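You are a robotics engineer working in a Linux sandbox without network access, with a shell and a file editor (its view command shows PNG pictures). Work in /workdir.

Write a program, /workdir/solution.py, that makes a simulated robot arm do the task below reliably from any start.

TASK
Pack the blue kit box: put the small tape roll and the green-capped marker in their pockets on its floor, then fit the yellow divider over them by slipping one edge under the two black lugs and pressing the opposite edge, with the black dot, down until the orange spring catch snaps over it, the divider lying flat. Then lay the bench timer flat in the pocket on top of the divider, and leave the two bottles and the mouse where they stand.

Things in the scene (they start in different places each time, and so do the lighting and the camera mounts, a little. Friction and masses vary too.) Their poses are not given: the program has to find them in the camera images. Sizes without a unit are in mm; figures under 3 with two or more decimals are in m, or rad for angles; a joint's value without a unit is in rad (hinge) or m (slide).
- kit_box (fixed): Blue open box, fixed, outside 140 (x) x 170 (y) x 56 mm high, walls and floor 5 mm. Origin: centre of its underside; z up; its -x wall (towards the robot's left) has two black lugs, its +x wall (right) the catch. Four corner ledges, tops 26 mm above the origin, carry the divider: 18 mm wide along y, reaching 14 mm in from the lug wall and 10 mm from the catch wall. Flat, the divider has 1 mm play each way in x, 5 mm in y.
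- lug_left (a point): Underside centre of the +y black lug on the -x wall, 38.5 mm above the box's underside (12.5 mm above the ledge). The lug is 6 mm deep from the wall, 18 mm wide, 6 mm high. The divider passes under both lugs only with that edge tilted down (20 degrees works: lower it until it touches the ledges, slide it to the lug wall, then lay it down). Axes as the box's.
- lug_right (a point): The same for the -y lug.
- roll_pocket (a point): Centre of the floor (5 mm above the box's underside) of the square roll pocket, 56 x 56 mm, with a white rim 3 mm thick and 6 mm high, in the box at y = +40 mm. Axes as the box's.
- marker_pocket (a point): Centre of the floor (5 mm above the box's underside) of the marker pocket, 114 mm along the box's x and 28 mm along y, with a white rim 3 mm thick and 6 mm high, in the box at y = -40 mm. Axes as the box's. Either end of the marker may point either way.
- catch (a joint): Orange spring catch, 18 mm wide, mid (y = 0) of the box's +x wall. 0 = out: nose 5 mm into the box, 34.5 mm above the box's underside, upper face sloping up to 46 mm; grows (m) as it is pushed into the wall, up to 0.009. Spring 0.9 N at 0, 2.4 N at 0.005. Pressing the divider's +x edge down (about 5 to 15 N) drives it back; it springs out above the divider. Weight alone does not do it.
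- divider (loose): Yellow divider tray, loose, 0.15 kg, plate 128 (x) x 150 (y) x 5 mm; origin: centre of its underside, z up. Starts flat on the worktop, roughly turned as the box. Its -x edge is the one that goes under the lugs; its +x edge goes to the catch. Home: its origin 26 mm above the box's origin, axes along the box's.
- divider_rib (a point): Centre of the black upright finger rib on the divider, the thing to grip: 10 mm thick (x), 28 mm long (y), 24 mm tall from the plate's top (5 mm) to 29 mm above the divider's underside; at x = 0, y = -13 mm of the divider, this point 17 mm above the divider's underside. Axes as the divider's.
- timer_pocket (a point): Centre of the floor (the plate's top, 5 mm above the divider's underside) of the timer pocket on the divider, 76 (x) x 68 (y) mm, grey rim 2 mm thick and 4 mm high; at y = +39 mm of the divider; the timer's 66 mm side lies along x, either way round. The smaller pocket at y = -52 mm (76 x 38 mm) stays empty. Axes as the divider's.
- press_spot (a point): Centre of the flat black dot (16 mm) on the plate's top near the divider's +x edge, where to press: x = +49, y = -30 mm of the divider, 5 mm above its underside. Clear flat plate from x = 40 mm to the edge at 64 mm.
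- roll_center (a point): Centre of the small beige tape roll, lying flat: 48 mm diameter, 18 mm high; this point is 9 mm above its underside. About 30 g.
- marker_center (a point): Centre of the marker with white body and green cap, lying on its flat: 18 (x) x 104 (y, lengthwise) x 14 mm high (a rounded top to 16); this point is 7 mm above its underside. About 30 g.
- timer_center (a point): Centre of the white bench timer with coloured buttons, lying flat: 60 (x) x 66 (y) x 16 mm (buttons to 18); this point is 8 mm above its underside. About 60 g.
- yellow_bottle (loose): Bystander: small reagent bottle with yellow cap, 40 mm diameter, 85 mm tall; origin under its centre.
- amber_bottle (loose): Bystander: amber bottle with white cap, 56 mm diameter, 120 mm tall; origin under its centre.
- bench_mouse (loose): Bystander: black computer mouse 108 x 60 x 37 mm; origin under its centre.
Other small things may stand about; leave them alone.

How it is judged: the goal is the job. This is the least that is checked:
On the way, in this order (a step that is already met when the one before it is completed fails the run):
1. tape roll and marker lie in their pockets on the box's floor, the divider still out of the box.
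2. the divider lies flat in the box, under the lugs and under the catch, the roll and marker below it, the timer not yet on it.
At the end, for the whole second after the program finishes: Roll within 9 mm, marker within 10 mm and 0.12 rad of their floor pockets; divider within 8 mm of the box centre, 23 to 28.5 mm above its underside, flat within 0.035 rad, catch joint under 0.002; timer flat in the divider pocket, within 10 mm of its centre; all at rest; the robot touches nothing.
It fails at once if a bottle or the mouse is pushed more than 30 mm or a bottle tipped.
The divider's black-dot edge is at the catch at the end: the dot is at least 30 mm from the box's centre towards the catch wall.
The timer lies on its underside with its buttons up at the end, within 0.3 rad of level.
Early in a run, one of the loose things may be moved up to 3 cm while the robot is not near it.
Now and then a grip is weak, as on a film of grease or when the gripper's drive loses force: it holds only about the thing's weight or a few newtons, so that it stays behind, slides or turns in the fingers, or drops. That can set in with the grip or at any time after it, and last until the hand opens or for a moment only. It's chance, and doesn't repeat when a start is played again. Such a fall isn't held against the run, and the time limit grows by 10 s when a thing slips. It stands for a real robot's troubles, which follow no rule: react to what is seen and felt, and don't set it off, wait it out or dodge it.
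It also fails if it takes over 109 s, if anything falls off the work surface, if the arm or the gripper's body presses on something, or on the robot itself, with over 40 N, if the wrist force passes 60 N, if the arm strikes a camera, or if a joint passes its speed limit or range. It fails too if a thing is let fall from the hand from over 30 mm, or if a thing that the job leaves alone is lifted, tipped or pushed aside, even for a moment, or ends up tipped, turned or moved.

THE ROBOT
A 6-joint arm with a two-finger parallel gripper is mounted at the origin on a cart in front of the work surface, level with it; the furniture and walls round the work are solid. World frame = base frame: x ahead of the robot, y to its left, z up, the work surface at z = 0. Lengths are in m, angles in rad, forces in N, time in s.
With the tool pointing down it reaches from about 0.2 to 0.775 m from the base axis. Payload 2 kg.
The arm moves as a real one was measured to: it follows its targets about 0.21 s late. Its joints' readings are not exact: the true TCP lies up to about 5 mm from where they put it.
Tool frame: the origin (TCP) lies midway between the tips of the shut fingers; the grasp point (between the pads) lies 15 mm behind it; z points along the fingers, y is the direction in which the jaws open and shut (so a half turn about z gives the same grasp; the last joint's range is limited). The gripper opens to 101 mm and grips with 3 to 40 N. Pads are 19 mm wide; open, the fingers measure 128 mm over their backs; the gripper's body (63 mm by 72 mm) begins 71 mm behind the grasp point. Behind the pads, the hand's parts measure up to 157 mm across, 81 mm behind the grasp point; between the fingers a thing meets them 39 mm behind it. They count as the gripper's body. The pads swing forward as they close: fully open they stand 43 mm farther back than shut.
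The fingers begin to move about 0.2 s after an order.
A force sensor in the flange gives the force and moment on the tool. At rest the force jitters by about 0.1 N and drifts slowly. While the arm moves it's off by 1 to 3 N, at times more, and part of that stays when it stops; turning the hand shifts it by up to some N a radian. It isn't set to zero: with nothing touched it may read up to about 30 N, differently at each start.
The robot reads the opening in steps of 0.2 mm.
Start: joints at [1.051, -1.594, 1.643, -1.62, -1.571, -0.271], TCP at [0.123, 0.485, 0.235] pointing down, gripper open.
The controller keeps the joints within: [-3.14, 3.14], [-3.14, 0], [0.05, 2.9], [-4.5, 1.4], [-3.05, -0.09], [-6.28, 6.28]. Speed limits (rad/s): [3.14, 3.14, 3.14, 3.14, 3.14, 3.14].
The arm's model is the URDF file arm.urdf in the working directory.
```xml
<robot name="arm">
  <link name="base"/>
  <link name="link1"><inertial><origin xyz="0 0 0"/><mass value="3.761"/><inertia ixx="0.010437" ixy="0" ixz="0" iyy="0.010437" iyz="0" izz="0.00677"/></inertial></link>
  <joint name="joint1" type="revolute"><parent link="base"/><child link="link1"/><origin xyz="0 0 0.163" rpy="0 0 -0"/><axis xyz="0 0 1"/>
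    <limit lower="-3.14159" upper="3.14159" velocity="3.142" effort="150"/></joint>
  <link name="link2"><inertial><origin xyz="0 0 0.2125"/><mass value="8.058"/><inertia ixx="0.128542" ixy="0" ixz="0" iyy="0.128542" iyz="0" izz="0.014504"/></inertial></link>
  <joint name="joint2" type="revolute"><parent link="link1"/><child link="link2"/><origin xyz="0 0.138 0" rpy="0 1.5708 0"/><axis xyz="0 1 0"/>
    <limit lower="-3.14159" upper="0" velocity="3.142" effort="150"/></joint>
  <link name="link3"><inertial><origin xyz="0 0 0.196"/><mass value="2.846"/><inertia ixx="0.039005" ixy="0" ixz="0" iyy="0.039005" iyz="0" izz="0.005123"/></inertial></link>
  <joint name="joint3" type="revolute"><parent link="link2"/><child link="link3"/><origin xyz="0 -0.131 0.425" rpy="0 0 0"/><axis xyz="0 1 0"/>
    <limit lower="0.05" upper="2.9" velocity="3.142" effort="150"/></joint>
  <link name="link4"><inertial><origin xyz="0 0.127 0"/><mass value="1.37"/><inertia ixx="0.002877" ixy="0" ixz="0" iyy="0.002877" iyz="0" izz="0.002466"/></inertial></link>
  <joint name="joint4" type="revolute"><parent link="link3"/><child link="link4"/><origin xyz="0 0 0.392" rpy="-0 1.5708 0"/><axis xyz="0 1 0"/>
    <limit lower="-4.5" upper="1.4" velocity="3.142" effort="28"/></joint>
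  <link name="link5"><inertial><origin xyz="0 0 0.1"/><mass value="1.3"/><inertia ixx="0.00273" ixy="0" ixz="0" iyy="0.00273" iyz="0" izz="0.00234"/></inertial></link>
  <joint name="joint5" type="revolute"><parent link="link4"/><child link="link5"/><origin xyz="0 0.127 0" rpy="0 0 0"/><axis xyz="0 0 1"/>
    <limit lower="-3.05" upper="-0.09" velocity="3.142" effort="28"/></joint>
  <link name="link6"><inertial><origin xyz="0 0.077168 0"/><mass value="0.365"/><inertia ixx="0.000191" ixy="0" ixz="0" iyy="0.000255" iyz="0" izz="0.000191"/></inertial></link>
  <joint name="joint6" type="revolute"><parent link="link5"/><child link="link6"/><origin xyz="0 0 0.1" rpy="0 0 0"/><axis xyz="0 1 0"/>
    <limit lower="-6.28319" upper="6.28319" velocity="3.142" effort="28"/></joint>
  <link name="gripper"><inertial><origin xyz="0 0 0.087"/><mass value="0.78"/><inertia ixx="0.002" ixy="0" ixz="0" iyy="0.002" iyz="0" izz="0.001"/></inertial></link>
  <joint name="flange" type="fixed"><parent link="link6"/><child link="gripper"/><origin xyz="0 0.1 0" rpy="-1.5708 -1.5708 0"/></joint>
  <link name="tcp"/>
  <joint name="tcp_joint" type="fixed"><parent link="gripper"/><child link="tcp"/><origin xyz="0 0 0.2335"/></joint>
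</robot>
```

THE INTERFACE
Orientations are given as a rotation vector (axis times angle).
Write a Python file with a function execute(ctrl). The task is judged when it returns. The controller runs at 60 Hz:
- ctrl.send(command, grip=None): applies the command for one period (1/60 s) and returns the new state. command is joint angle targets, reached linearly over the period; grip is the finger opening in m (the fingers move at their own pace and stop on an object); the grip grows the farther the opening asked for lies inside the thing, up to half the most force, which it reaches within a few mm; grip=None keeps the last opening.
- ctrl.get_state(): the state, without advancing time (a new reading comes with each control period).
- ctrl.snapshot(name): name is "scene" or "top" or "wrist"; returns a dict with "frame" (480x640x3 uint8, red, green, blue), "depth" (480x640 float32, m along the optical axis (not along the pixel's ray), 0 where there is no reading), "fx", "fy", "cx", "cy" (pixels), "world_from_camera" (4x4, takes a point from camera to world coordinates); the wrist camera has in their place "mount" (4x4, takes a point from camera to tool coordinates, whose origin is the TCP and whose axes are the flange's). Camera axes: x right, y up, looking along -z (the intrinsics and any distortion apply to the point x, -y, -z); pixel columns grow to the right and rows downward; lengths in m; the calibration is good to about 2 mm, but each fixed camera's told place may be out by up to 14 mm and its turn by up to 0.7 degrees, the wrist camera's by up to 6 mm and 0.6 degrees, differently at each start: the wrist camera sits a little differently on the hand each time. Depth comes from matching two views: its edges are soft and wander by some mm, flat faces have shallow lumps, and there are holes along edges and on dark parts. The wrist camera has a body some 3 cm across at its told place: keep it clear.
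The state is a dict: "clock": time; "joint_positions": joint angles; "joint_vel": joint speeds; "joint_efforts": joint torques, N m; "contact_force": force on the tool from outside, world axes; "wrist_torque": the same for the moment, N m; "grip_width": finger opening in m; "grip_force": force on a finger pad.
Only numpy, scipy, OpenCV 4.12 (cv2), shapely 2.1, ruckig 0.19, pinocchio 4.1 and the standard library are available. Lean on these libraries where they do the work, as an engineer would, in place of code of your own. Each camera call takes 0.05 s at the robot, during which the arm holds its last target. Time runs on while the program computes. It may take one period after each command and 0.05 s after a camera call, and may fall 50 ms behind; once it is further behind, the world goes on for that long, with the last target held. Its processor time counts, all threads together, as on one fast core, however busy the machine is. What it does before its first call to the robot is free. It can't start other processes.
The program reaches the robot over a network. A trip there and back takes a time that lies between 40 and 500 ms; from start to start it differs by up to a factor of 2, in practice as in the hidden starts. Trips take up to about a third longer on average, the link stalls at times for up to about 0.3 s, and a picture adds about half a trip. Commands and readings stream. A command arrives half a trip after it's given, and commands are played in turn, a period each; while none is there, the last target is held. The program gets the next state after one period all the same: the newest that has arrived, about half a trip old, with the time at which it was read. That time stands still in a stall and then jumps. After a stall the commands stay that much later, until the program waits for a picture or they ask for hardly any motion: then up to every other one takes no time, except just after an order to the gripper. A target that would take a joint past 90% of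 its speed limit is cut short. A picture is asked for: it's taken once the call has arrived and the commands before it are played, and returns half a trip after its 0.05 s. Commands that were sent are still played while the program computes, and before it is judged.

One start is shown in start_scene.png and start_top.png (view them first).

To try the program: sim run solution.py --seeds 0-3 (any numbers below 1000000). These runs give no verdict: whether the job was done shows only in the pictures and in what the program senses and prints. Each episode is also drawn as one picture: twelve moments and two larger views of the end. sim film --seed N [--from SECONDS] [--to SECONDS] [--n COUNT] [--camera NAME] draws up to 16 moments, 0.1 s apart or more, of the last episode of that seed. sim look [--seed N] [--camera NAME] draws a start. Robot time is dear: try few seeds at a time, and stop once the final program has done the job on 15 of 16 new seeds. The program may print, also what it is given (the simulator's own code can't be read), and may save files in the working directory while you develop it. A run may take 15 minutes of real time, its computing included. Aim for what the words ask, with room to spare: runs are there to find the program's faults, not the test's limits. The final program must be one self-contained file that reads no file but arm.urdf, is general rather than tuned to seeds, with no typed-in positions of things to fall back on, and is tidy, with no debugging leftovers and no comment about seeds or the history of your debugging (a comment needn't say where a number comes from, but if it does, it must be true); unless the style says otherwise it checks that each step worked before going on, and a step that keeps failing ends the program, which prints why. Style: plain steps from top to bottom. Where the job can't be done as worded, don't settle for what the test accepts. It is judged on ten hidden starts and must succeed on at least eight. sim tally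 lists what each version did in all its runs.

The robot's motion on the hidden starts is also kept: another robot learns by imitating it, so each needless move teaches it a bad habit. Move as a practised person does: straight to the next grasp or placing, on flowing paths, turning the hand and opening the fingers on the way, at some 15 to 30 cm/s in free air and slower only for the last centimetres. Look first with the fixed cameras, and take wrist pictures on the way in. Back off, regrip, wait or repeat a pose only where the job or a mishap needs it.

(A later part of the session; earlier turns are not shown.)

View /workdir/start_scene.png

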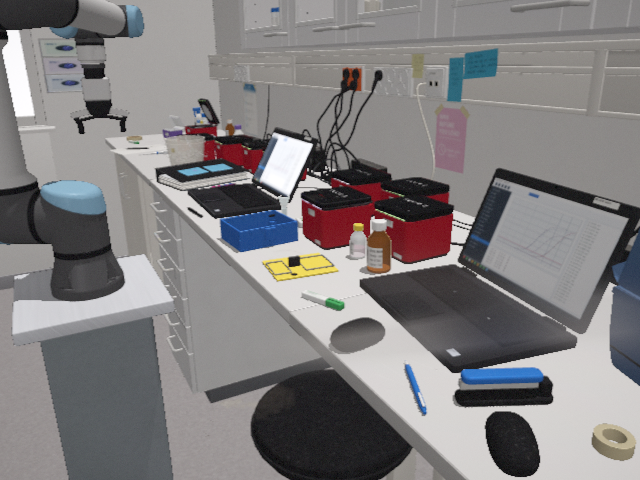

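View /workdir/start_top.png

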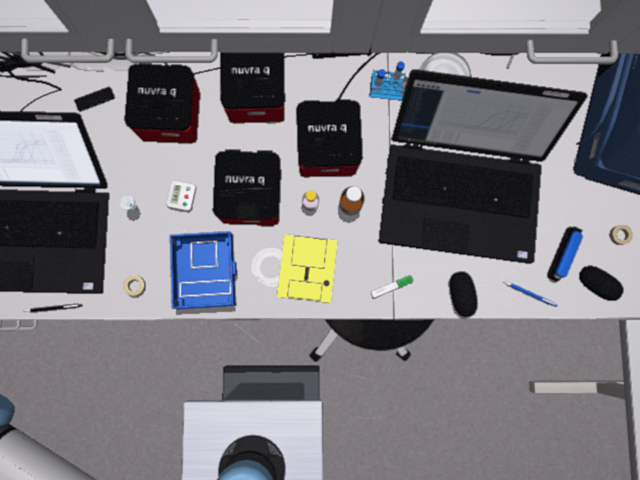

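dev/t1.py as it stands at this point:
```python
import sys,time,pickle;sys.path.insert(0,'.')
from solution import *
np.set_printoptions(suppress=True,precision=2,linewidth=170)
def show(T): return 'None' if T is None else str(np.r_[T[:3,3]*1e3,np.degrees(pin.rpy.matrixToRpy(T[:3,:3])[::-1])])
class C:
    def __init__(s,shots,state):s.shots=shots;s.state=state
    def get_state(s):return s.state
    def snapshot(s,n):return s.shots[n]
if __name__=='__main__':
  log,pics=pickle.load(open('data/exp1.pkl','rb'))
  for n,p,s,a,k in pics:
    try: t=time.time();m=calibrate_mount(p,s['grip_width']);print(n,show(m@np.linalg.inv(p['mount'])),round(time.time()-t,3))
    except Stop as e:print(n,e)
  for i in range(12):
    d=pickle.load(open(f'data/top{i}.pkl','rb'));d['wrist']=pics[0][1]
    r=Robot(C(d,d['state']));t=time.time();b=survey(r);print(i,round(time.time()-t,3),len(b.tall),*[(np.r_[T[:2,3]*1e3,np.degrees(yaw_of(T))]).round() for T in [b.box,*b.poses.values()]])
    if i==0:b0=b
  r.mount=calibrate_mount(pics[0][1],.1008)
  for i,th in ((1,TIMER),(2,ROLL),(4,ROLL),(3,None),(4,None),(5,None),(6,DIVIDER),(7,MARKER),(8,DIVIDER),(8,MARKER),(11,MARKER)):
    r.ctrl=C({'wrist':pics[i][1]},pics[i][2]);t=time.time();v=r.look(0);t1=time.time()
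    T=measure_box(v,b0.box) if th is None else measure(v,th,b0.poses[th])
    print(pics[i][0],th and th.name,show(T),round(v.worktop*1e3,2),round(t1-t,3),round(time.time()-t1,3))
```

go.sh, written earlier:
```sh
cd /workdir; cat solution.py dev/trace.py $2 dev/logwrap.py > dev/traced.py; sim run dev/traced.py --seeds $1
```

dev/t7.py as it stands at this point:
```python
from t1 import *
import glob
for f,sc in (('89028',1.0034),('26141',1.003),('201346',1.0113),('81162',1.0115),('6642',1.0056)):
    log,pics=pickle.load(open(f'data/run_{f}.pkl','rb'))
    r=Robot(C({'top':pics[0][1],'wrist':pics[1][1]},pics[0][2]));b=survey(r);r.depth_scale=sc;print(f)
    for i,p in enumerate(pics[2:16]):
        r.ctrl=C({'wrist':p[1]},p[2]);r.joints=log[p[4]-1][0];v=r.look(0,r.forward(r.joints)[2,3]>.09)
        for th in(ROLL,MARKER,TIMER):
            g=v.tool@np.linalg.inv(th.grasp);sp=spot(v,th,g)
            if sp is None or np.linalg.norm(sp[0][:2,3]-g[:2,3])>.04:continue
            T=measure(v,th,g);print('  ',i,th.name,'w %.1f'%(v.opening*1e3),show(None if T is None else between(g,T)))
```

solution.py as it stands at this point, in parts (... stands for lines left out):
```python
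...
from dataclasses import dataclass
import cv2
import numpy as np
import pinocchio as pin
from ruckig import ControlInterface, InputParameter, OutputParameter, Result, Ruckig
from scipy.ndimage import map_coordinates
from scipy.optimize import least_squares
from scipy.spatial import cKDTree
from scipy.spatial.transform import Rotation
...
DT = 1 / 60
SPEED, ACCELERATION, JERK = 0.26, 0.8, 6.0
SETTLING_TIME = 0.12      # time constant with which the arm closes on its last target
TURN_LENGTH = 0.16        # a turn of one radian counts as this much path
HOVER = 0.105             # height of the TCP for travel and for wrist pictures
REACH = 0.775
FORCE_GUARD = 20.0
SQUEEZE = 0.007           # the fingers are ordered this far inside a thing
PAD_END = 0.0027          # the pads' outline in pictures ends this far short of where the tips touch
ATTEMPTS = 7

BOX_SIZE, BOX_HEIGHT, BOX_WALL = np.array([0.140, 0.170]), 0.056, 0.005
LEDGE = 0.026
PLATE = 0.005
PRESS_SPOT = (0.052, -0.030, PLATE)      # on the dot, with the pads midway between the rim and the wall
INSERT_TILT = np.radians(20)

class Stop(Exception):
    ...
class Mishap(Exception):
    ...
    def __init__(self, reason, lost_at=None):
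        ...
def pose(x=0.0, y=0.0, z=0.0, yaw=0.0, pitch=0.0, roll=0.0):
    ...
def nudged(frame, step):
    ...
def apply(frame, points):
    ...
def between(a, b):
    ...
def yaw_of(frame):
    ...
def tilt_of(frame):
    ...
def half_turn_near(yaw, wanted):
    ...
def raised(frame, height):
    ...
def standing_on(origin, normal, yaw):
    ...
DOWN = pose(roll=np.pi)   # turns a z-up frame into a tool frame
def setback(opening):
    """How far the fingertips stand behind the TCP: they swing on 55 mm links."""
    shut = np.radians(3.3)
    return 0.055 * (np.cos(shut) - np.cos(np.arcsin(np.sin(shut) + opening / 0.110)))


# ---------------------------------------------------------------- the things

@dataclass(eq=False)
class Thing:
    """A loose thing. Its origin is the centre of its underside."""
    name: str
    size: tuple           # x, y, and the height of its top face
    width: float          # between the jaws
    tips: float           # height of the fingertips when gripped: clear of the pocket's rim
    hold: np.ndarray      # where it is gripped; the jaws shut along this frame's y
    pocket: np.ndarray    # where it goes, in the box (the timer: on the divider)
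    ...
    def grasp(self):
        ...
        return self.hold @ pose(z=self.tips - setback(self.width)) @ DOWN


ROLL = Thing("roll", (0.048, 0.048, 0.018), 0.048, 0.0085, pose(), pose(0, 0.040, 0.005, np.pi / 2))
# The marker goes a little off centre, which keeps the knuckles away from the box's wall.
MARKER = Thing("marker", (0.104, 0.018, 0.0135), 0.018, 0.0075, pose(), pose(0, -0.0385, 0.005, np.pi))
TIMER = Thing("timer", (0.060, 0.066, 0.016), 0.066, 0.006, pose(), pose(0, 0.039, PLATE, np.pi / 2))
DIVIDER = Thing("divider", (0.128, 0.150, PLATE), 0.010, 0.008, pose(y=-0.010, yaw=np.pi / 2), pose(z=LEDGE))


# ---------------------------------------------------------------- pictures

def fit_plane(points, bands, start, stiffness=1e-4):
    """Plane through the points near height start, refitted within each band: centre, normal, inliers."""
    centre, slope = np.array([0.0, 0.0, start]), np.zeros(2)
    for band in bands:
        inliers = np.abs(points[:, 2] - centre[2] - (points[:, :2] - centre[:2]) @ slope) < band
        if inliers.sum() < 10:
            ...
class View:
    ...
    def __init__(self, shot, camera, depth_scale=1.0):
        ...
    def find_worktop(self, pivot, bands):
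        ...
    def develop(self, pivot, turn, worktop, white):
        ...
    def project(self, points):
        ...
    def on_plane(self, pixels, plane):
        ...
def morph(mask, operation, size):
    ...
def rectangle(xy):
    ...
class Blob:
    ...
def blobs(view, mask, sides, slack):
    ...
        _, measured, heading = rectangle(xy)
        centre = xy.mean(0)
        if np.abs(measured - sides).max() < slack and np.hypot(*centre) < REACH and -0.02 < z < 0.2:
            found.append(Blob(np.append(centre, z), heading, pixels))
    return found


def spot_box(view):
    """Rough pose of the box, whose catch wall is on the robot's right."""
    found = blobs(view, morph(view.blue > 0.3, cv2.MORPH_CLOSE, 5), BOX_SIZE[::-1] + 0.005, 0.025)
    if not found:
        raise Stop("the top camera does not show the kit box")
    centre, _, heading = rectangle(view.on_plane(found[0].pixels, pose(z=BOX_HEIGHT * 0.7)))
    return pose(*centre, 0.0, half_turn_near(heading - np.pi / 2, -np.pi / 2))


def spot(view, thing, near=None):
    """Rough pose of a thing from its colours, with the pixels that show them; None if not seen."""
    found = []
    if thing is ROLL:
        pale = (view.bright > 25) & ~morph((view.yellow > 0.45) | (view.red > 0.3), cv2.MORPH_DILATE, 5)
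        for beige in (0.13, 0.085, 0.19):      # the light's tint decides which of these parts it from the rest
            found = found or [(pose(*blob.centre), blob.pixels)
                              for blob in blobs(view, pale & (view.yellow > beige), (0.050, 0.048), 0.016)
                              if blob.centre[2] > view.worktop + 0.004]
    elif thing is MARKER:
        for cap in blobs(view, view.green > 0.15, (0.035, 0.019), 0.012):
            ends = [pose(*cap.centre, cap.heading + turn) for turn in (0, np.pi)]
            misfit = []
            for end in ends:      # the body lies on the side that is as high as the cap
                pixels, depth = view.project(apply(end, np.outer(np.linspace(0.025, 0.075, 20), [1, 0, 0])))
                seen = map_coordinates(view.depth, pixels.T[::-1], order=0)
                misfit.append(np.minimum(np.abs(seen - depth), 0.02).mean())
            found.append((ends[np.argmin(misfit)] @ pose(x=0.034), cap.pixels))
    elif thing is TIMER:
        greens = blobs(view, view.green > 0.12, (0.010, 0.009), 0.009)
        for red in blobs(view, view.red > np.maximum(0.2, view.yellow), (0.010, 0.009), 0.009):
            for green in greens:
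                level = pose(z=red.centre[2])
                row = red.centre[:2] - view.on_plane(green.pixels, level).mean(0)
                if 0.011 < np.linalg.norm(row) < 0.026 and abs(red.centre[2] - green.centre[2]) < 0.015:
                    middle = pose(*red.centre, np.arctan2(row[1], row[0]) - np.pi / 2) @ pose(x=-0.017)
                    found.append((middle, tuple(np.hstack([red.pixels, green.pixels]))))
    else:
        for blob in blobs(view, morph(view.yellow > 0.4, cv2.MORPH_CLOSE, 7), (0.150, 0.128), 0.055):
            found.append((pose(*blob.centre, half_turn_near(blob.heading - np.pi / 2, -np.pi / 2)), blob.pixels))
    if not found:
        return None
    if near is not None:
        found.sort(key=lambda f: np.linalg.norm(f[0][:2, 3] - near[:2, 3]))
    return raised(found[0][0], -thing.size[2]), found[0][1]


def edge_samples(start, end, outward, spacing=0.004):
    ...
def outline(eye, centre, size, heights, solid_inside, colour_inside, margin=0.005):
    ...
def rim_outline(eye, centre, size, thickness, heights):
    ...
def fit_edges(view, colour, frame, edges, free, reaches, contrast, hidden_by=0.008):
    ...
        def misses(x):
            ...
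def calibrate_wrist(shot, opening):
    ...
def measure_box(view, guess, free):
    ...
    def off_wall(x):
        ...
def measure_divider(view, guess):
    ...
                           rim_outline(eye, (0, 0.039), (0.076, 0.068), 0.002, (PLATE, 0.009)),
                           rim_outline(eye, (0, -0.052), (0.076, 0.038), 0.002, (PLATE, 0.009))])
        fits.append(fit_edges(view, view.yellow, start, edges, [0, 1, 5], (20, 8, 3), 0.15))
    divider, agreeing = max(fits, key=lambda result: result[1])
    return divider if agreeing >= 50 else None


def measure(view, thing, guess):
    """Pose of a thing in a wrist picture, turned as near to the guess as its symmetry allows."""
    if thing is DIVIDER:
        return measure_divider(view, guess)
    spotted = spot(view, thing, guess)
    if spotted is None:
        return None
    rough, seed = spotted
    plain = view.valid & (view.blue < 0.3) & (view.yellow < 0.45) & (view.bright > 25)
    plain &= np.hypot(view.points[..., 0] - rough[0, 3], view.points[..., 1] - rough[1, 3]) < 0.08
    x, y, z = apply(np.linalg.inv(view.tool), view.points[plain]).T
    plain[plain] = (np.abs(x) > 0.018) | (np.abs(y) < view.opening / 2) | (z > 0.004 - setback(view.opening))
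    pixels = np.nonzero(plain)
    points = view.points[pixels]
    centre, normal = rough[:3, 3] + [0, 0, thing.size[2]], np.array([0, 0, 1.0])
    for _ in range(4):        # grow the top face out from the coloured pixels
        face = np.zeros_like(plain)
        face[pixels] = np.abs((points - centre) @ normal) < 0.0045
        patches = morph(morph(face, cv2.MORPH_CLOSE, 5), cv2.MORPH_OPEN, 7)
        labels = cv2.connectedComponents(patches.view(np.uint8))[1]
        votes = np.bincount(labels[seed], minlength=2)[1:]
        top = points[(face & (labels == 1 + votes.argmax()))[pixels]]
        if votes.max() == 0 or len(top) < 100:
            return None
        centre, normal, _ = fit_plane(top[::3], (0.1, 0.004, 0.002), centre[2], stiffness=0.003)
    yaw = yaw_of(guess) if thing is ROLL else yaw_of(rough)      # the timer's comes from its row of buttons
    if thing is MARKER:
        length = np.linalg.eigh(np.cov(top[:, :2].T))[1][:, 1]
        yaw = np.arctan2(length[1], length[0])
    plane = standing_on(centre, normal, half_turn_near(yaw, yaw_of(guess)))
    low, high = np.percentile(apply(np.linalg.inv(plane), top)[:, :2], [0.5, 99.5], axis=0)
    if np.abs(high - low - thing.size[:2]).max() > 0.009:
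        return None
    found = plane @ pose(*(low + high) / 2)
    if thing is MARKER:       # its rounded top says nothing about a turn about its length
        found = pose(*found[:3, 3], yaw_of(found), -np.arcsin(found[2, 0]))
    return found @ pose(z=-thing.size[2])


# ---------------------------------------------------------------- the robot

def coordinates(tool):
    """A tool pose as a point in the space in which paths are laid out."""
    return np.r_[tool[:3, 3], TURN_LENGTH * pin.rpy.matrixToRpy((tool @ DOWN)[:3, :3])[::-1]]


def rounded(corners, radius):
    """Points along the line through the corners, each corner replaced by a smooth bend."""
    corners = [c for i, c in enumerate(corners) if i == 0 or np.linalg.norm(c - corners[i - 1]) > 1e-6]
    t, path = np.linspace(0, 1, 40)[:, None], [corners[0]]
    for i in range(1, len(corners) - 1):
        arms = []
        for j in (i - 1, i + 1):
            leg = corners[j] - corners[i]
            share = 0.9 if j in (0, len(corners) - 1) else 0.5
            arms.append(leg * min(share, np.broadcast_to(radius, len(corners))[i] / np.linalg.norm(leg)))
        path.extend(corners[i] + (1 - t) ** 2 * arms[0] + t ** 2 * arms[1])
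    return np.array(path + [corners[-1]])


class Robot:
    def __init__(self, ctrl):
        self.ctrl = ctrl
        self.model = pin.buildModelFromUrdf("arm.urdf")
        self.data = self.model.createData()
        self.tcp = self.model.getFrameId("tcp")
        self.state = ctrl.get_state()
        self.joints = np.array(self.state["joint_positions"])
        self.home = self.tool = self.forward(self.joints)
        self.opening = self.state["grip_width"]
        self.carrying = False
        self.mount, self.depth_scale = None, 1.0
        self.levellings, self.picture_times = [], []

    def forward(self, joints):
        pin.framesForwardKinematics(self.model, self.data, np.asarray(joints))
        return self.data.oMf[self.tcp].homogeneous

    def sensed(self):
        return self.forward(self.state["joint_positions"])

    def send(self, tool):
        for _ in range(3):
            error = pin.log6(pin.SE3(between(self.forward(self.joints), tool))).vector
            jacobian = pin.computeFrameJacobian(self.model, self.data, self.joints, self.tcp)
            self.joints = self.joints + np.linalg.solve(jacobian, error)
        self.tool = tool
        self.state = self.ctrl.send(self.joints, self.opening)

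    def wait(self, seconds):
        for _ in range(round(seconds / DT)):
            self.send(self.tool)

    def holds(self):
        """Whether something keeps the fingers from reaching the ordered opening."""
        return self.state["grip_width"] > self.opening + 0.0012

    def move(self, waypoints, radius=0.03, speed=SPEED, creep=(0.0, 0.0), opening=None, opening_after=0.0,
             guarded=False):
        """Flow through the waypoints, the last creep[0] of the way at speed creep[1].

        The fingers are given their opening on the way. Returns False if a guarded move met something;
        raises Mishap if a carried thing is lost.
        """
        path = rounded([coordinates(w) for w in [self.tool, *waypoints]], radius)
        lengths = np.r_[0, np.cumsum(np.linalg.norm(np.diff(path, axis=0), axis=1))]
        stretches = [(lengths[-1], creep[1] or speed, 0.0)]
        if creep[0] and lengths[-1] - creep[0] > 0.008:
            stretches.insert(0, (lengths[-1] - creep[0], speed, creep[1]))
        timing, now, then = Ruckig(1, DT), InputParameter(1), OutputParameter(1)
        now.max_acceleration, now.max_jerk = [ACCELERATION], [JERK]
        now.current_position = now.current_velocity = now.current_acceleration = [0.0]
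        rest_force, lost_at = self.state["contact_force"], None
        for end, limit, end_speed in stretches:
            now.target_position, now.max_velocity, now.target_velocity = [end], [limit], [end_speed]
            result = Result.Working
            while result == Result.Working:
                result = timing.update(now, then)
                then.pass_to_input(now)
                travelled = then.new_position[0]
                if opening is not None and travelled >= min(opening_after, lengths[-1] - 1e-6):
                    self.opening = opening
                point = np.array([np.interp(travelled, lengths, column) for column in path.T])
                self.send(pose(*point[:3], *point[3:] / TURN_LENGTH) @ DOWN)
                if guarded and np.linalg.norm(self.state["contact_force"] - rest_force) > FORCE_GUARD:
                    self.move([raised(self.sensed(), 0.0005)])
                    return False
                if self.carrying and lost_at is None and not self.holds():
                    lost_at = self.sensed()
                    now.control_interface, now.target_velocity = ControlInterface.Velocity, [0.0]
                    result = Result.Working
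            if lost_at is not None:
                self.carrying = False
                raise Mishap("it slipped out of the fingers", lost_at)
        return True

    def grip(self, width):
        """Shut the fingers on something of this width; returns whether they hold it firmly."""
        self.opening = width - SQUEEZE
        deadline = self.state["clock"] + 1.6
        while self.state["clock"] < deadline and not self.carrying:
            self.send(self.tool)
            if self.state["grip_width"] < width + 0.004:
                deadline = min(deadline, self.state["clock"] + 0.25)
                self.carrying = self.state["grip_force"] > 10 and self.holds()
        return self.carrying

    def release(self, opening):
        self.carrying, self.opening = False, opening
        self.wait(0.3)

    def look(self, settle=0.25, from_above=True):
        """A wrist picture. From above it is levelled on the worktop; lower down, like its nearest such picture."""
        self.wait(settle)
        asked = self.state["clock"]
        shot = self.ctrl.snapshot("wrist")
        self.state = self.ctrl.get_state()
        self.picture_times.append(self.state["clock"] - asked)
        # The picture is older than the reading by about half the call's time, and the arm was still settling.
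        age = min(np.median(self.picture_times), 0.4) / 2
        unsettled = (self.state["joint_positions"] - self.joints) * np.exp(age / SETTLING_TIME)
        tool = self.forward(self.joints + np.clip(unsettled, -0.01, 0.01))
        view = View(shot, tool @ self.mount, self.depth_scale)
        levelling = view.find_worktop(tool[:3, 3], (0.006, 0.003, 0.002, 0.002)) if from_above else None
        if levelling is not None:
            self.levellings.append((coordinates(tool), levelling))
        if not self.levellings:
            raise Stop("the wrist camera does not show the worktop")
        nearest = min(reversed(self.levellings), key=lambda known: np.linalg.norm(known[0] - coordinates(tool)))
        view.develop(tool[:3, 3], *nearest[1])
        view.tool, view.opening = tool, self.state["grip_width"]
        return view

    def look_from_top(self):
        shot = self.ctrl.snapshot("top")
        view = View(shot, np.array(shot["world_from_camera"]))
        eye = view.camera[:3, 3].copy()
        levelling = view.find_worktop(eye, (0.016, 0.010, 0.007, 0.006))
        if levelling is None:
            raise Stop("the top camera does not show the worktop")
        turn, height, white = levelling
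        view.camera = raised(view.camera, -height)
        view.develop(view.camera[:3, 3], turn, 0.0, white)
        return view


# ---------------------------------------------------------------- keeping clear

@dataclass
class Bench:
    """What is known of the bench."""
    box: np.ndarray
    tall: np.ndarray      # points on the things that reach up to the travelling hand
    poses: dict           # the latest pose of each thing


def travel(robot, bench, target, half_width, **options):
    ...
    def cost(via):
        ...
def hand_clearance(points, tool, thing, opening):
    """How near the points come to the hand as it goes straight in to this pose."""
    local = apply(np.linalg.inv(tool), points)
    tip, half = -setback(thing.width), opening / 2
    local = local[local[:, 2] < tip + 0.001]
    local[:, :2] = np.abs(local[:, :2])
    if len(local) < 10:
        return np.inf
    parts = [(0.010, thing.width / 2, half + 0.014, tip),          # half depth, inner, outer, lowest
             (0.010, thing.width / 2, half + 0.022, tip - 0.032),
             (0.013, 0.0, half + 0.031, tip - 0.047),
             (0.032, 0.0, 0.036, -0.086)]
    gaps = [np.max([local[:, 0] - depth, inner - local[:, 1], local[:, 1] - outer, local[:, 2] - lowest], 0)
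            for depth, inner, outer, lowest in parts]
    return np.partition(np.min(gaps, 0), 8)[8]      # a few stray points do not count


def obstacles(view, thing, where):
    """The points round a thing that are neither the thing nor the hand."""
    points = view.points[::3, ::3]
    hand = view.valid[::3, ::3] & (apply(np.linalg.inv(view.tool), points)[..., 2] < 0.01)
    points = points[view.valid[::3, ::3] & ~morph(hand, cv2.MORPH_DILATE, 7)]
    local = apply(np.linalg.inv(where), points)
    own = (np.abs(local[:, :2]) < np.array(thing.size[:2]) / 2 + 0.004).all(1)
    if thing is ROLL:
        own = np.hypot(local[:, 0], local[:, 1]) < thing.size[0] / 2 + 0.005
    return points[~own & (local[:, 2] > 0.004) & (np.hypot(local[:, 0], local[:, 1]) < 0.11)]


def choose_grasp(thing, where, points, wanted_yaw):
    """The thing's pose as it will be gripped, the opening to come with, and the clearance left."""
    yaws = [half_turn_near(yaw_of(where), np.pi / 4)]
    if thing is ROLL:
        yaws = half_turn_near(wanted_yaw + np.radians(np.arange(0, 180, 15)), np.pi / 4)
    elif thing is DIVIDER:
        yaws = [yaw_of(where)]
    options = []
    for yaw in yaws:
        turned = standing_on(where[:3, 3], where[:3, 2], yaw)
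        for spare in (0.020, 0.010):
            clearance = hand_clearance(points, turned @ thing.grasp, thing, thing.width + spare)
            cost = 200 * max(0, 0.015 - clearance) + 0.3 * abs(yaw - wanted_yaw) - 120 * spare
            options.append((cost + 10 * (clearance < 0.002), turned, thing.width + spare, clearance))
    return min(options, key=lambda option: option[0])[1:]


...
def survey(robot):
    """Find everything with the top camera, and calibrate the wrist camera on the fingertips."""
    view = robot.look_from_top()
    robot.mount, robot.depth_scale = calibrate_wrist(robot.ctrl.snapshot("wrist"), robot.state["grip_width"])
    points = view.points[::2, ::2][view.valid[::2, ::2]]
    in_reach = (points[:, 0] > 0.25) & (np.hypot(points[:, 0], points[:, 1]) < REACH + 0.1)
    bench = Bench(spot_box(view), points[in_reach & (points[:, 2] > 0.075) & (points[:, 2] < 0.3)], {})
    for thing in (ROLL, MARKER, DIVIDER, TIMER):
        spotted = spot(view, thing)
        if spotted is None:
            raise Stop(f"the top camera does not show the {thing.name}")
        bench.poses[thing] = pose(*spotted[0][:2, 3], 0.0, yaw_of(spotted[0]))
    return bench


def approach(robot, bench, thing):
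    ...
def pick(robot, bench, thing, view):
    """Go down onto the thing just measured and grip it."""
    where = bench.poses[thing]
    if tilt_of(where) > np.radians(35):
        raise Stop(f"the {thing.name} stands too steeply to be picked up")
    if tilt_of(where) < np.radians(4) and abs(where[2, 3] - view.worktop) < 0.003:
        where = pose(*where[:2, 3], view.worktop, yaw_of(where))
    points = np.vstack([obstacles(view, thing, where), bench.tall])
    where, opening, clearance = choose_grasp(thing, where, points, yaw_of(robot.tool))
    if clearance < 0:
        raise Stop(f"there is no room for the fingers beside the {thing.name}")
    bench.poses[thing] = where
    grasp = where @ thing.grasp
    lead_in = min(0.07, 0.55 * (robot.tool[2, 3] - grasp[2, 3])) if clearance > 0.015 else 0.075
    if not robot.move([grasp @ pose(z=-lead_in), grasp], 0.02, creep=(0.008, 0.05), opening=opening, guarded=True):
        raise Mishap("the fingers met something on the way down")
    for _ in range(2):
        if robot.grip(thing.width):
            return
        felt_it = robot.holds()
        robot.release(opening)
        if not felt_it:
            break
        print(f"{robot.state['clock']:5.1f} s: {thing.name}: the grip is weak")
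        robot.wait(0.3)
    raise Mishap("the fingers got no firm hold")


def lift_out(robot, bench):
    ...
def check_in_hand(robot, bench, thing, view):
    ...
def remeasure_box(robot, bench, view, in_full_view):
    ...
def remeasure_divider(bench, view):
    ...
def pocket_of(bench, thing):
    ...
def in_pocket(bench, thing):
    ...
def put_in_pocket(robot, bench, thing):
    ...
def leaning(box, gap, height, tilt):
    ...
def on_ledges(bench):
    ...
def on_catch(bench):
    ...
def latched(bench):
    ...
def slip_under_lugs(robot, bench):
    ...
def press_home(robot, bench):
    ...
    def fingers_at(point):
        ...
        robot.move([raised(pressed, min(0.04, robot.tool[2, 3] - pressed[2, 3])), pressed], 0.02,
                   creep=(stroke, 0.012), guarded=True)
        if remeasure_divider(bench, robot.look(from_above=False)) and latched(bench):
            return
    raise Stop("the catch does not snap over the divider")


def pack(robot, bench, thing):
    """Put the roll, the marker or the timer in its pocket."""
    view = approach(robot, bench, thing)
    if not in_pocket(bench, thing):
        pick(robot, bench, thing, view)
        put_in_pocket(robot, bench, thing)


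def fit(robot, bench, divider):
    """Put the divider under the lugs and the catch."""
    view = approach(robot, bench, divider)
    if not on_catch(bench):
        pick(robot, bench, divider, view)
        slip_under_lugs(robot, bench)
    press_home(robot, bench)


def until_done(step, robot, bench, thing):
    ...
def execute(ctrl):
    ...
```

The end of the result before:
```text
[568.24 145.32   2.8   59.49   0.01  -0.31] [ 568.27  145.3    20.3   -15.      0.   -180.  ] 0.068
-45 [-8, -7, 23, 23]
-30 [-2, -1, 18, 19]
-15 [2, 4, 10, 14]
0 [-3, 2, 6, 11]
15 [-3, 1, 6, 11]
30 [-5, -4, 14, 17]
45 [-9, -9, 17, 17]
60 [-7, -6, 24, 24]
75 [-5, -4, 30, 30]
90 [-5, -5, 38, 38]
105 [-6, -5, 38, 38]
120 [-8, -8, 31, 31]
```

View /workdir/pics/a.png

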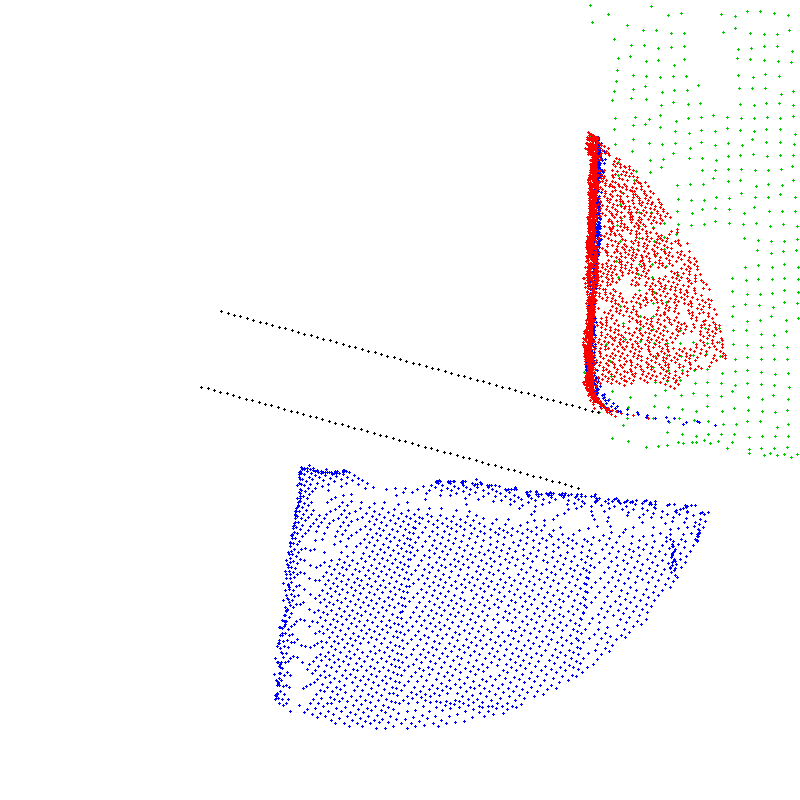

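```bash
cd /workdir; python3 - <<'E'
exec(open('dev/ed.py').read())
rep('''pose(y=-0.010, yaw=np.pi / 2), pose(z=LEDGE))
''','''pose(y=-0.010, yaw=np.pi / 2), pose(z=LEDGE))
# Other holds, only for moving a thing that has fallen awkwardly into the open.
ROLL_ON_EDGE = Thing("roll", (0.018, 0.048, 0.048), 0.048, 0.017, pose())
TIMER_CROSSWISE = Thing("timer", (0.066, 0.060, 0.016), 0.060, 0.006, pose())
''')
rep("    pocket: np.ndarray    # where","    pocket: np.ndarray = None      # where")
rep("ATTEMPTS = 7\n","STEEPEST = np.radians(35)      # of a thing that can still be gripped the usual way\nATTEMPTS = 7\n")
rep('''        pale = (view.bright > 25) & ~morph((view.yellow > 0.45) | (view.red > 0.3), cv2.MORPH_DILATE, 5)
        for beige in (0.13, 0.085, 0.19):      # the light's tint decides which of these parts it from the rest
            found = found or [(pose(*blob.centre), blob.pixels)
                              for blob in blobs(view, pale & (view.yellow > beige), (0.050, 0.048), 0.016)
                              if blob.centre[2] > view.worktop + 0.004]
''','''        found = [(pose(*blob.centre), blob.pixels) for blob in beige_blobs(view, (0.050, 0.048), 0.016)]
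''')
rep('''def spot_box(''','''def beige_blobs(view, sides, slack):
    """Raised beige patches. The light's tint decides which threshold parts them from their surroundings."""
    pale = (view.bright > 25) & ~morph((view.yellow > 0.45) | (view.red > 0.3), cv2.MORPH_DILATE, 5)
    for beige in (0.13, 0.085, 0.19):
        found = blobs(view, pale & (view.yellow > beige), sides, slack)
        found = [blob for blob in found if blob.centre[2] > view.worktop + 0.004]
        if found:
            break
    return found


def spot_box(''')
rep('''def measure(view, thing, guess):
    """Pose of a thing in a wrist picture, turned as near to the guess as its symmetry allows."""
    if thing is DIVIDER:
        return measure_divider(view, guess)
''','''def measure_top_face(view, thing, guess):
    """Pose of the roll, the marker or the timer from the outline of its top face in depth."""
''')
rep('''    return found @ pose(z=-thing.size[2])
''','''    return found @ pose(z=-thing.size[2])


def measure_roll_on_edge(view):
    """Pose of a roll that stands on its edge, from the narrow ridge at its top."""
    for blob in beige_blobs(view, (0.052, 0.036), 0.02):
        points = view.points[blob.pixels][view.valid[blob.pixels]]
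        top = np.percentile(points[:, 2], 97)
        centre, sides, heading = rectangle(points[np.abs(points[:, 2] - top) < 0.005, :2])
        if top > view.worktop + 0.035 and sides[0] > 0.022 and sides[1] < 0.025:
            return pose(*centre, top - ROLL.size[0] / 2, heading, roll=np.pi / 2) @ pose(z=-ROLL.size[2] / 2)
    return None


def measure(view, thing, guess):
    """Pose of a thing in a wrist picture, turned as near to the guess as its symmetry allows; None if not seen."""
    if thing is DIVIDER:
        return measure_divider(view, guess)
    found = measure_top_face(view, thing, guess)
    return measure_roll_on_edge(view) if found is None and thing is ROLL else found
''')
rep('''    hand = view.valid[::3, ::3] & (apply(np.linalg.inv(view.tool), points)[..., 2] < 0.01)
''','''    from_tool = apply(np.linalg.inv(view.tool), points)
    hand = (np.abs(from_tool[..., 0]) < 0.025) & (np.abs(from_tool[..., 1]) < view.opening / 2 + 0.035)
    hand &= view.valid[::3, ::3] & (from_tool[..., 2] < 0.005)
''')
rep("(0.013, 0.0, half + 0.031, tip - 0.047)","(0.016, 0.0, half + 0.032, tip - 0.047)")
rep("- 120 * spare","- 60 * spare")
rep('''    poses: dict           # the latest pose of each thing
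''','''    poses: dict           # the latest pose of each thing
    starts: dict          # where each was first seen
''')
rep("(points[:, 2] < 0.3)], {})","(points[:, 2] < 0.3)], {}, {})")
rep("        bench.poses[thing] = pose(*spotted[0][:2, 3], 0.0,","        bench.poses[thing] = bench.starts[thing] = pose(*spotted[0][:2, 3], 0.0,")
cut('''def pick(''','''    for _ in range(2):
        if robot.grip''','''def plan_grasp(robot, bench, thing, view):
    """How to grip the thing just measured: its pose, the opening to come with, and the clearance left."""
    where = bench.poses[thing]
    if tilt_of(where) < np.radians(4) and abs(where[2, 3] - view.worktop) < 0.003:
        where = pose(*where[:2, 3], view.worktop, yaw_of(where))
    return choose_grasp(thing, where, np.vstack([obstacles(view, thing, where), bench.tall]), yaw_of(robot.tool))


def pick(robot, bench, thing, view):
    """Go down onto the thing just measured and grip it."""
    if tilt_of(bench.poses[thing]) > STEEPEST:
        raise Stop(f"the {thing.name} stands too steeply to be picked up")
    bench.poses[thing], opening, clearance = plan_grasp(robot, bench, thing, view)
    if clearance < 0:
        raise Stop(f"there is no room for the fingers beside the {thing.name}")
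    grasp = bench.poses[thing] @ thing.grasp
    height = robot.tool[2, 3] - grasp[2, 3]
    if clearance > 0.010:
        lead_in, creep = min(0.07, 0.55 * height), (0.008, 0.05)
    else:                     # in a tight place the hand lines up first and then goes straight in
        lead_in, creep = max(0.10, height), (0.09, 0.06)
    if not robot.move([grasp @ pose(z=-lead_in), grasp], 0.02, creep=creep, opening=opening, guarded=True):
        raise Mishap("the fingers met something on the way down")
''')
cut('''def pack(robot''','''def fit(robot''','''def set_aside(robot, bench, view, thing, hold, lying, aside):
    """Take a thing that lies awkwardly by another hold, and set it down in the open."""
    bench.poses[hold] = lying
    pick(robot, bench, hold, view)
    lift_out(robot, bench)
    target = raised(aside, view.worktop + 0.0015) @ hold.grasp
    travel(robot, bench, raised(target, HOVER), 0.05)
    robot.move([target], creep=(0.015, 0.03), guarded=True)
    robot.release(hold.width + 0.020)
    bench.poses[thing] = pose(*aside[:2, 3], view.worktop, yaw_of(aside) + np.pi / 2)
    raise Mishap("it lay awkwardly and was set down in the open")


def pack(robot, bench, thing):
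    """Put the roll, the marker or the timer in its pocket."""
    view = approach(robot, bench, thing)
    where = bench.poses[thing]
    if in_pocket(bench, thing):
        return
    if thing is ROLL and tilt_of(where) > STEEPEST:      # set down leaning, it topples onto its face
        to_foot = pose(z=-ROLL.size[0] / 2)
        standing = pose(*apply(where, [0, 0, ROLL.size[2] / 2]), np.arctan2(where[1, 2], where[0, 2])) @ to_foot
        leaning_over = pose(*bench.starts[ROLL][:2, 3], 0.026, pitch=np.radians(-32)) @ to_foot
        set_aside(robot, bench, view, ROLL, ROLL_ON_EDGE, standing, leaning_over)
    if thing is TIMER and plan_grasp(robot, bench, TIMER, view)[2] < 0.001:
        set_aside(robot, bench, view, TIMER, TIMER_CROSSWISE, where @ pose(yaw=np.pi / 2),
                  pose(*bench.starts[DIVIDER][:2, 3]))
    pick(robot, bench, thing, view)
    put_in_pocket(robot, bench, thing)


''')
save()
E
cat > dev/t11.py <<'E'
from t1 import *
for f,th,i in (('69044',ROLL,-3),('69044',ROLL,-2),('42148',TIMER,-1),('134551',ROLL,-1)):
    log,pics=pickle.load(open(f'data/run_{f}.pkl','rb'))
    r=Robot(C({'top':pics[0][1],'wrist':pics[1][1]},pics[0][2]));b=survey(r)
    p=pics[i];r.ctrl=C({'wrist':p[1]},p[2]);r.joints=log[p[4]-1][0];r.tool=r.forward(r.joints);r.picture_times=[.25]*3;v=r.look(0)
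    w=measure(v,th,v.tool@np.linalg.inv(th.grasp));print(f,show(w));b.poses[th]=w
    if tilt_of(w)>1: th=ROLL_ON_EDGE;b.poses[th]=pose(*apply(w,[0,0,.009]),np.arctan2(w[1,2],w[0,2]))@pose(z=-.024)
    g=plan_grasp(r,b,th,v);print('  ',show(g[0]),g[1:])
    if th is TIMER:b.poses[TIMER_CROSSWISE]=w@pose(yaw=np.pi/2);g=plan_grasp(r,b,TIMER_CROSSWISE,v);print('  ',show(g[0]),g[1:])
E
python3 dev/t11.py;  bash dev/go.sh 11-13 dev/drop.py > data/o.txt; grep -vE "^        (box|scale)" data/o.txt
```

```text
69044 [ 490.28 -131.35   32.66   96.08   -0.     90.  ]
   [ 499.23 -130.4     8.66    6.08    0.      0.  ] (0.058, np.float64(0.011089392279421892))
69044 [ 490.93 -116.51   32.48   81.27   -0.     90.  ]
   [ 499.83 -117.88    8.48   -8.73    0.      0.  ] (0.058, np.float64(0.0025140657426988913))
42148 [477.44  11.06   3.03   8.83   0.51  -0.01]
   [477.44  11.06   2.94   8.83   0.     0.  ] (0.08600000000000001, np.float64(-0.00859502911194381))
   [477.44  11.06   2.94  98.83  -0.     0.  ] (0.06999999999999999, np.float64(0.010810003205587171))
134551 [568.24 145.32   2.8   59.49   0.01  -0.31]
   [568.24 145.32   3.22 -15.     0.     0.  ] (0.068, np.float64(-0.00016635810760744218))
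seed 11: ran (10.4 s, 0.11 s of it while the program computed)
  peaks (forces smoothed over 0.04 s; joint_speed as a share of its limit): {'wrist_N': 5.81, 'joint_speed': 0.5}
  printed:
        roll vs guess [ -0.6 -25.    3.3   0.   -0.2   0.3] in box [-82.6 184.1   3.3 141.4  -0.2   0.3]
      DROP 0.041 6.1 0.155
      7.0 s: roll: it slipped out of the fingers
        roll vs guess [ 19.7 -35.8 -42.1   0.    0.1   0.6] in box [-39.  122.6   2.9 171.4   0.1   0.6]
    Stopped: there is no room for the fingers beside the roll.
    /workdir/data/run_134551.pkl
    force jumps [(5, 16)]
seed 12: ran (73.15 s, 0.18 s of it while the program computed)
  peaks (forces smoothed over 0.04 s; joint_speed as a share of its limit): {'wrist_N': 13.26, 'joint_speed': 0.57}
  printed:
        roll vs guess [ 3.4 -4.1  3.1  0.   0.2 -0.2] in box [-396.   -64.7    3.1  139.8    0.2   -0.2]
      DROP 0.041 6.7 0.053
        roll vs guess [  1.7  -0.4 -71.  100.7   0.   90. ] in box [  -1.1   41.3   32.7 -169.1    0.    90. ]
      7.6 s: roll: it slipped out of the fingers
        roll vs guess [ 11.5   8.1 -12.5  36.2  -0.   90. ] in box [-15.6  40.9  32.5 176.   -0.   90. ]
     17.6 s: roll: it lay awkwardly and was set down in the open
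        roll vs guess [-37.1  14.8  -0.3   0.   -0.4   0.2] in box [-378.3  -92.6    2.9  139.8   -0.4    0.2]
        roll vs guess [ 1.   0.1 -0.8 -0.   0.  -0.1] in box [ -1.2  40.6 102.7  90.1   0.1  -0.1]
        roll vs guess [-0.4  0.1  0.3  0.  -0.1  0.1] in box [-0.1 39.6  5.3 90.  -0.1  0.1]
     25.7 s: the roll is in its place
        marker vs guess [  3.6 -34.    2.3  -3.3   1.5   0. ] in box [ 204.2  -14.9   -0.2 -177.6    1.5    0. ]
      DROP 0.011 31.1 0.057
        marker vs guess [ -7.6   0.8 -91.1   3.5   4.9   0. ] in box [   9.   -39.1    7.9 -176.4    4.9    0. ]
     32.1 s: marker: it slipped out of the fingers
        marker vs guess [ -8.    0.7 -35.    4.7   4.9   0. ] in box [   9.4  -39.     7.5 -175.2    4.9    0. ]
        marker vs guess [ 0.7  0.1 -0.2 -0.3 -0.1  0. ] in box [ -0.2 -38.7  98.8 179.9   0.1   0. ]
        marker vs guess [-1.2  0.1 -0.  -0.3  1.3  0. ] in box [  1.2 -38.6   5.  179.7   1.3   0. ]
     40.2 s: the marker is in its place
        divider vs guess [-1.2  7.3  2.5  0.2 -0.  -0.1] in box [-262.1  -23.7    0.1   -0.9   -0.    -0.1]
      DROP 0.003 45.4 0.148
     46.3 s: divider: it slipped out of the fingers
        divider vs guess [-82.7  -5.6 -42.6  -0.   -0.1  -0.1] in box [-136.7  -17.6   -0.1   -0.2   -0.1   -0.1]
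        divider vs guess [-0.4  1.  -0.1 -0.   0.3 -0.1] in box [  6.7   0.4  97.3  -0.  -19.6  -0.2]
        divider vs guess [ 0.8  0.  -2.8  0.1  2.4 -0. ] in box [-0.4 -0.8 31.9  0.  -5.1 -0. ]
        divider vs guess [-0.4  0.5 -5.5 -0.1  5.1  0. ] in box [-0.4 -0.3 26.4 -0.  -0.  -0. ]
     58.4 s: the divider is in its place
        timer vs guess [-2.5 -7.3  3.2  1.3  0.6  0.2] in box [-321.6  165.4    0.7 -170.6    0.6    0.2]
      DROP 0.059 65.3 0.102
        timer vs guess None in box None
     66.6 s: timer: it slipped out of the fingers
        timer vs guess None in box None
    Stopped: the timer cannot be found lying where it can be picked up.
    /workdir/data/run_69044.pkl
    force jumps [(4, 21), (12, 12), (21, 14), (36, 15), (50, 13)]
seed 13: ran (66.03 s, 0.23 s of it while the program computed)
  peaks (forces smoothed over 0.04 s; joint_speed as a share of its limit): {'wrist_N': 10.79, 'joint_speed': 0.57}
  printed:
        roll vs guess [2.3 0.1 2.9 0.  0.4 0.3] in box [-376.   -52.3    2.9  138.4    0.4    0.3]
      DROP 0.041 6.4 0.139
      7.3 s: roll: it slipped out of the fingers
        roll vs guess [ 14.6  32.1 -42.4   0.    0.5   0.1] in box [-111.1    6.8    2.6  138.4    0.5    0.1]
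        roll vs guess [ 0.3 -0.1 -0.7 -0.   0.3 -0.3] in box [ -0.4  40.1 102.9  90.5   0.4  -0.3]
        roll vs guess [-1.  -0.3  0.2  0.  -0.2  0. ] in box [ 0.3 39.   5.2 90.  -0.2  0. ]
     15.4 s: the roll is in its place
        marker vs guess [-9.6 -3.6  2.1  2.1  1.4 -0. ] in box [ 216.3  -31.2   -0.5 -176.     1.4    0. ]
      DROP 0.011 20.8 0.069
        marker vs guess [  4.6  -3.4 -90.7  -0.8   0.   -0. ] in box [ -4.4 -35.1   8.1 179.2   0.    0. ]
     22.1 s: marker: it slipped out of the fingers
        marker vs guess [  3.8  -3.5 -34.5   0.2  -0.    0. ] in box [  -3.6  -35.     8.  -179.8   -0.     0. ]
     23.3 s: the marker is in its place
        divider vs guess [-0.5  2.6  2.6 -0.7 -0.  -0.1] in box [-233.    -0.8    0.    -4.8   -0.    -0.1]
      DROP 0.003 28.3 0.144
     29.2 s: divider: it slipped out of the fingers
        divider vs guess [-80.9  -4.6 -42.6   1.5  -0.   -0. ] in box [-137.4  -10.8   -0.2    0.2   -0.    -0. ]
     33.8 s: divider: it slipped out of the fingers
        divider vs guess [ 0.2 -1.3  2.6  0.3  0.  -0.1] in box [-137.1  -11.9    0.     0.5    0.    -0.1]
        divider vs guess [-0.   1.  -0.2  0.2 -0.   0.1] in box [  7.2   0.5  97.1   0.3 -19.9  -0.1]
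        divider vs guess [-0.6 -1.5 -3.6  1.   3.3  0.1] in box [-0.5 -0.8 30.9  0.  -4.2 -0.1]
        divider vs guess [ 0.3  1.4 -4.4 -1.1  4.2 -0.1] in box [ 0.1  0.6 26.5 -1.1 -0.  -0. ]
     45.8 s: the divider is in its place
        timer vs guess [-20.1 -20.5   3.    0.5   0.7  -0.2] in box [-283.3  163.6    0.6  175.1    0.7   -0.2]
      DROP 0.059 52.4 0.077
        timer vs guess None in box None
     53.7 s: timer: it slipped out of the fingers
        timer vs guess None in box None
        timer vs guess [-2.9  0.1 -1.9 -0.1  0.6  0.2] in box [-16.3  31.4  35.5 127.1   0.6   0.2]
        timer vs guess [ 0.9 -0.  -0.5  0.1 -0.2  0.1] in box [  0.6  40.2 111.8  89.6  -0.2   0.1]
        divider vs guess [ 0.7 -0.6 -0.2 -0.5 -0.  -0. ] in box [ 0.3 -0.5 26.3 -0.5 -0.  -0.1]
        timer vs guess [-0.8 -0.1  0.6  0.2  0.4  0. ] in box [ 0.8 37.7 31.8 89.7  0.5 -0. ]
     63.5 s: the timer is in its place
    The kit box is packed.
    /workdir/data/run_42148.pkl
    force jumps [(4, 17), (11, 20), (19, 18), (28, 12), (32, 22), (59, 12)]
seed 11 drawn, picture: /workdir/pics/film_35_11.png
seed 12 drawn, picture: /workdir/pics/film_35_12.png
seed 13 drawn, picture: /workdir/pics/film_35_13.png
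3 run
```

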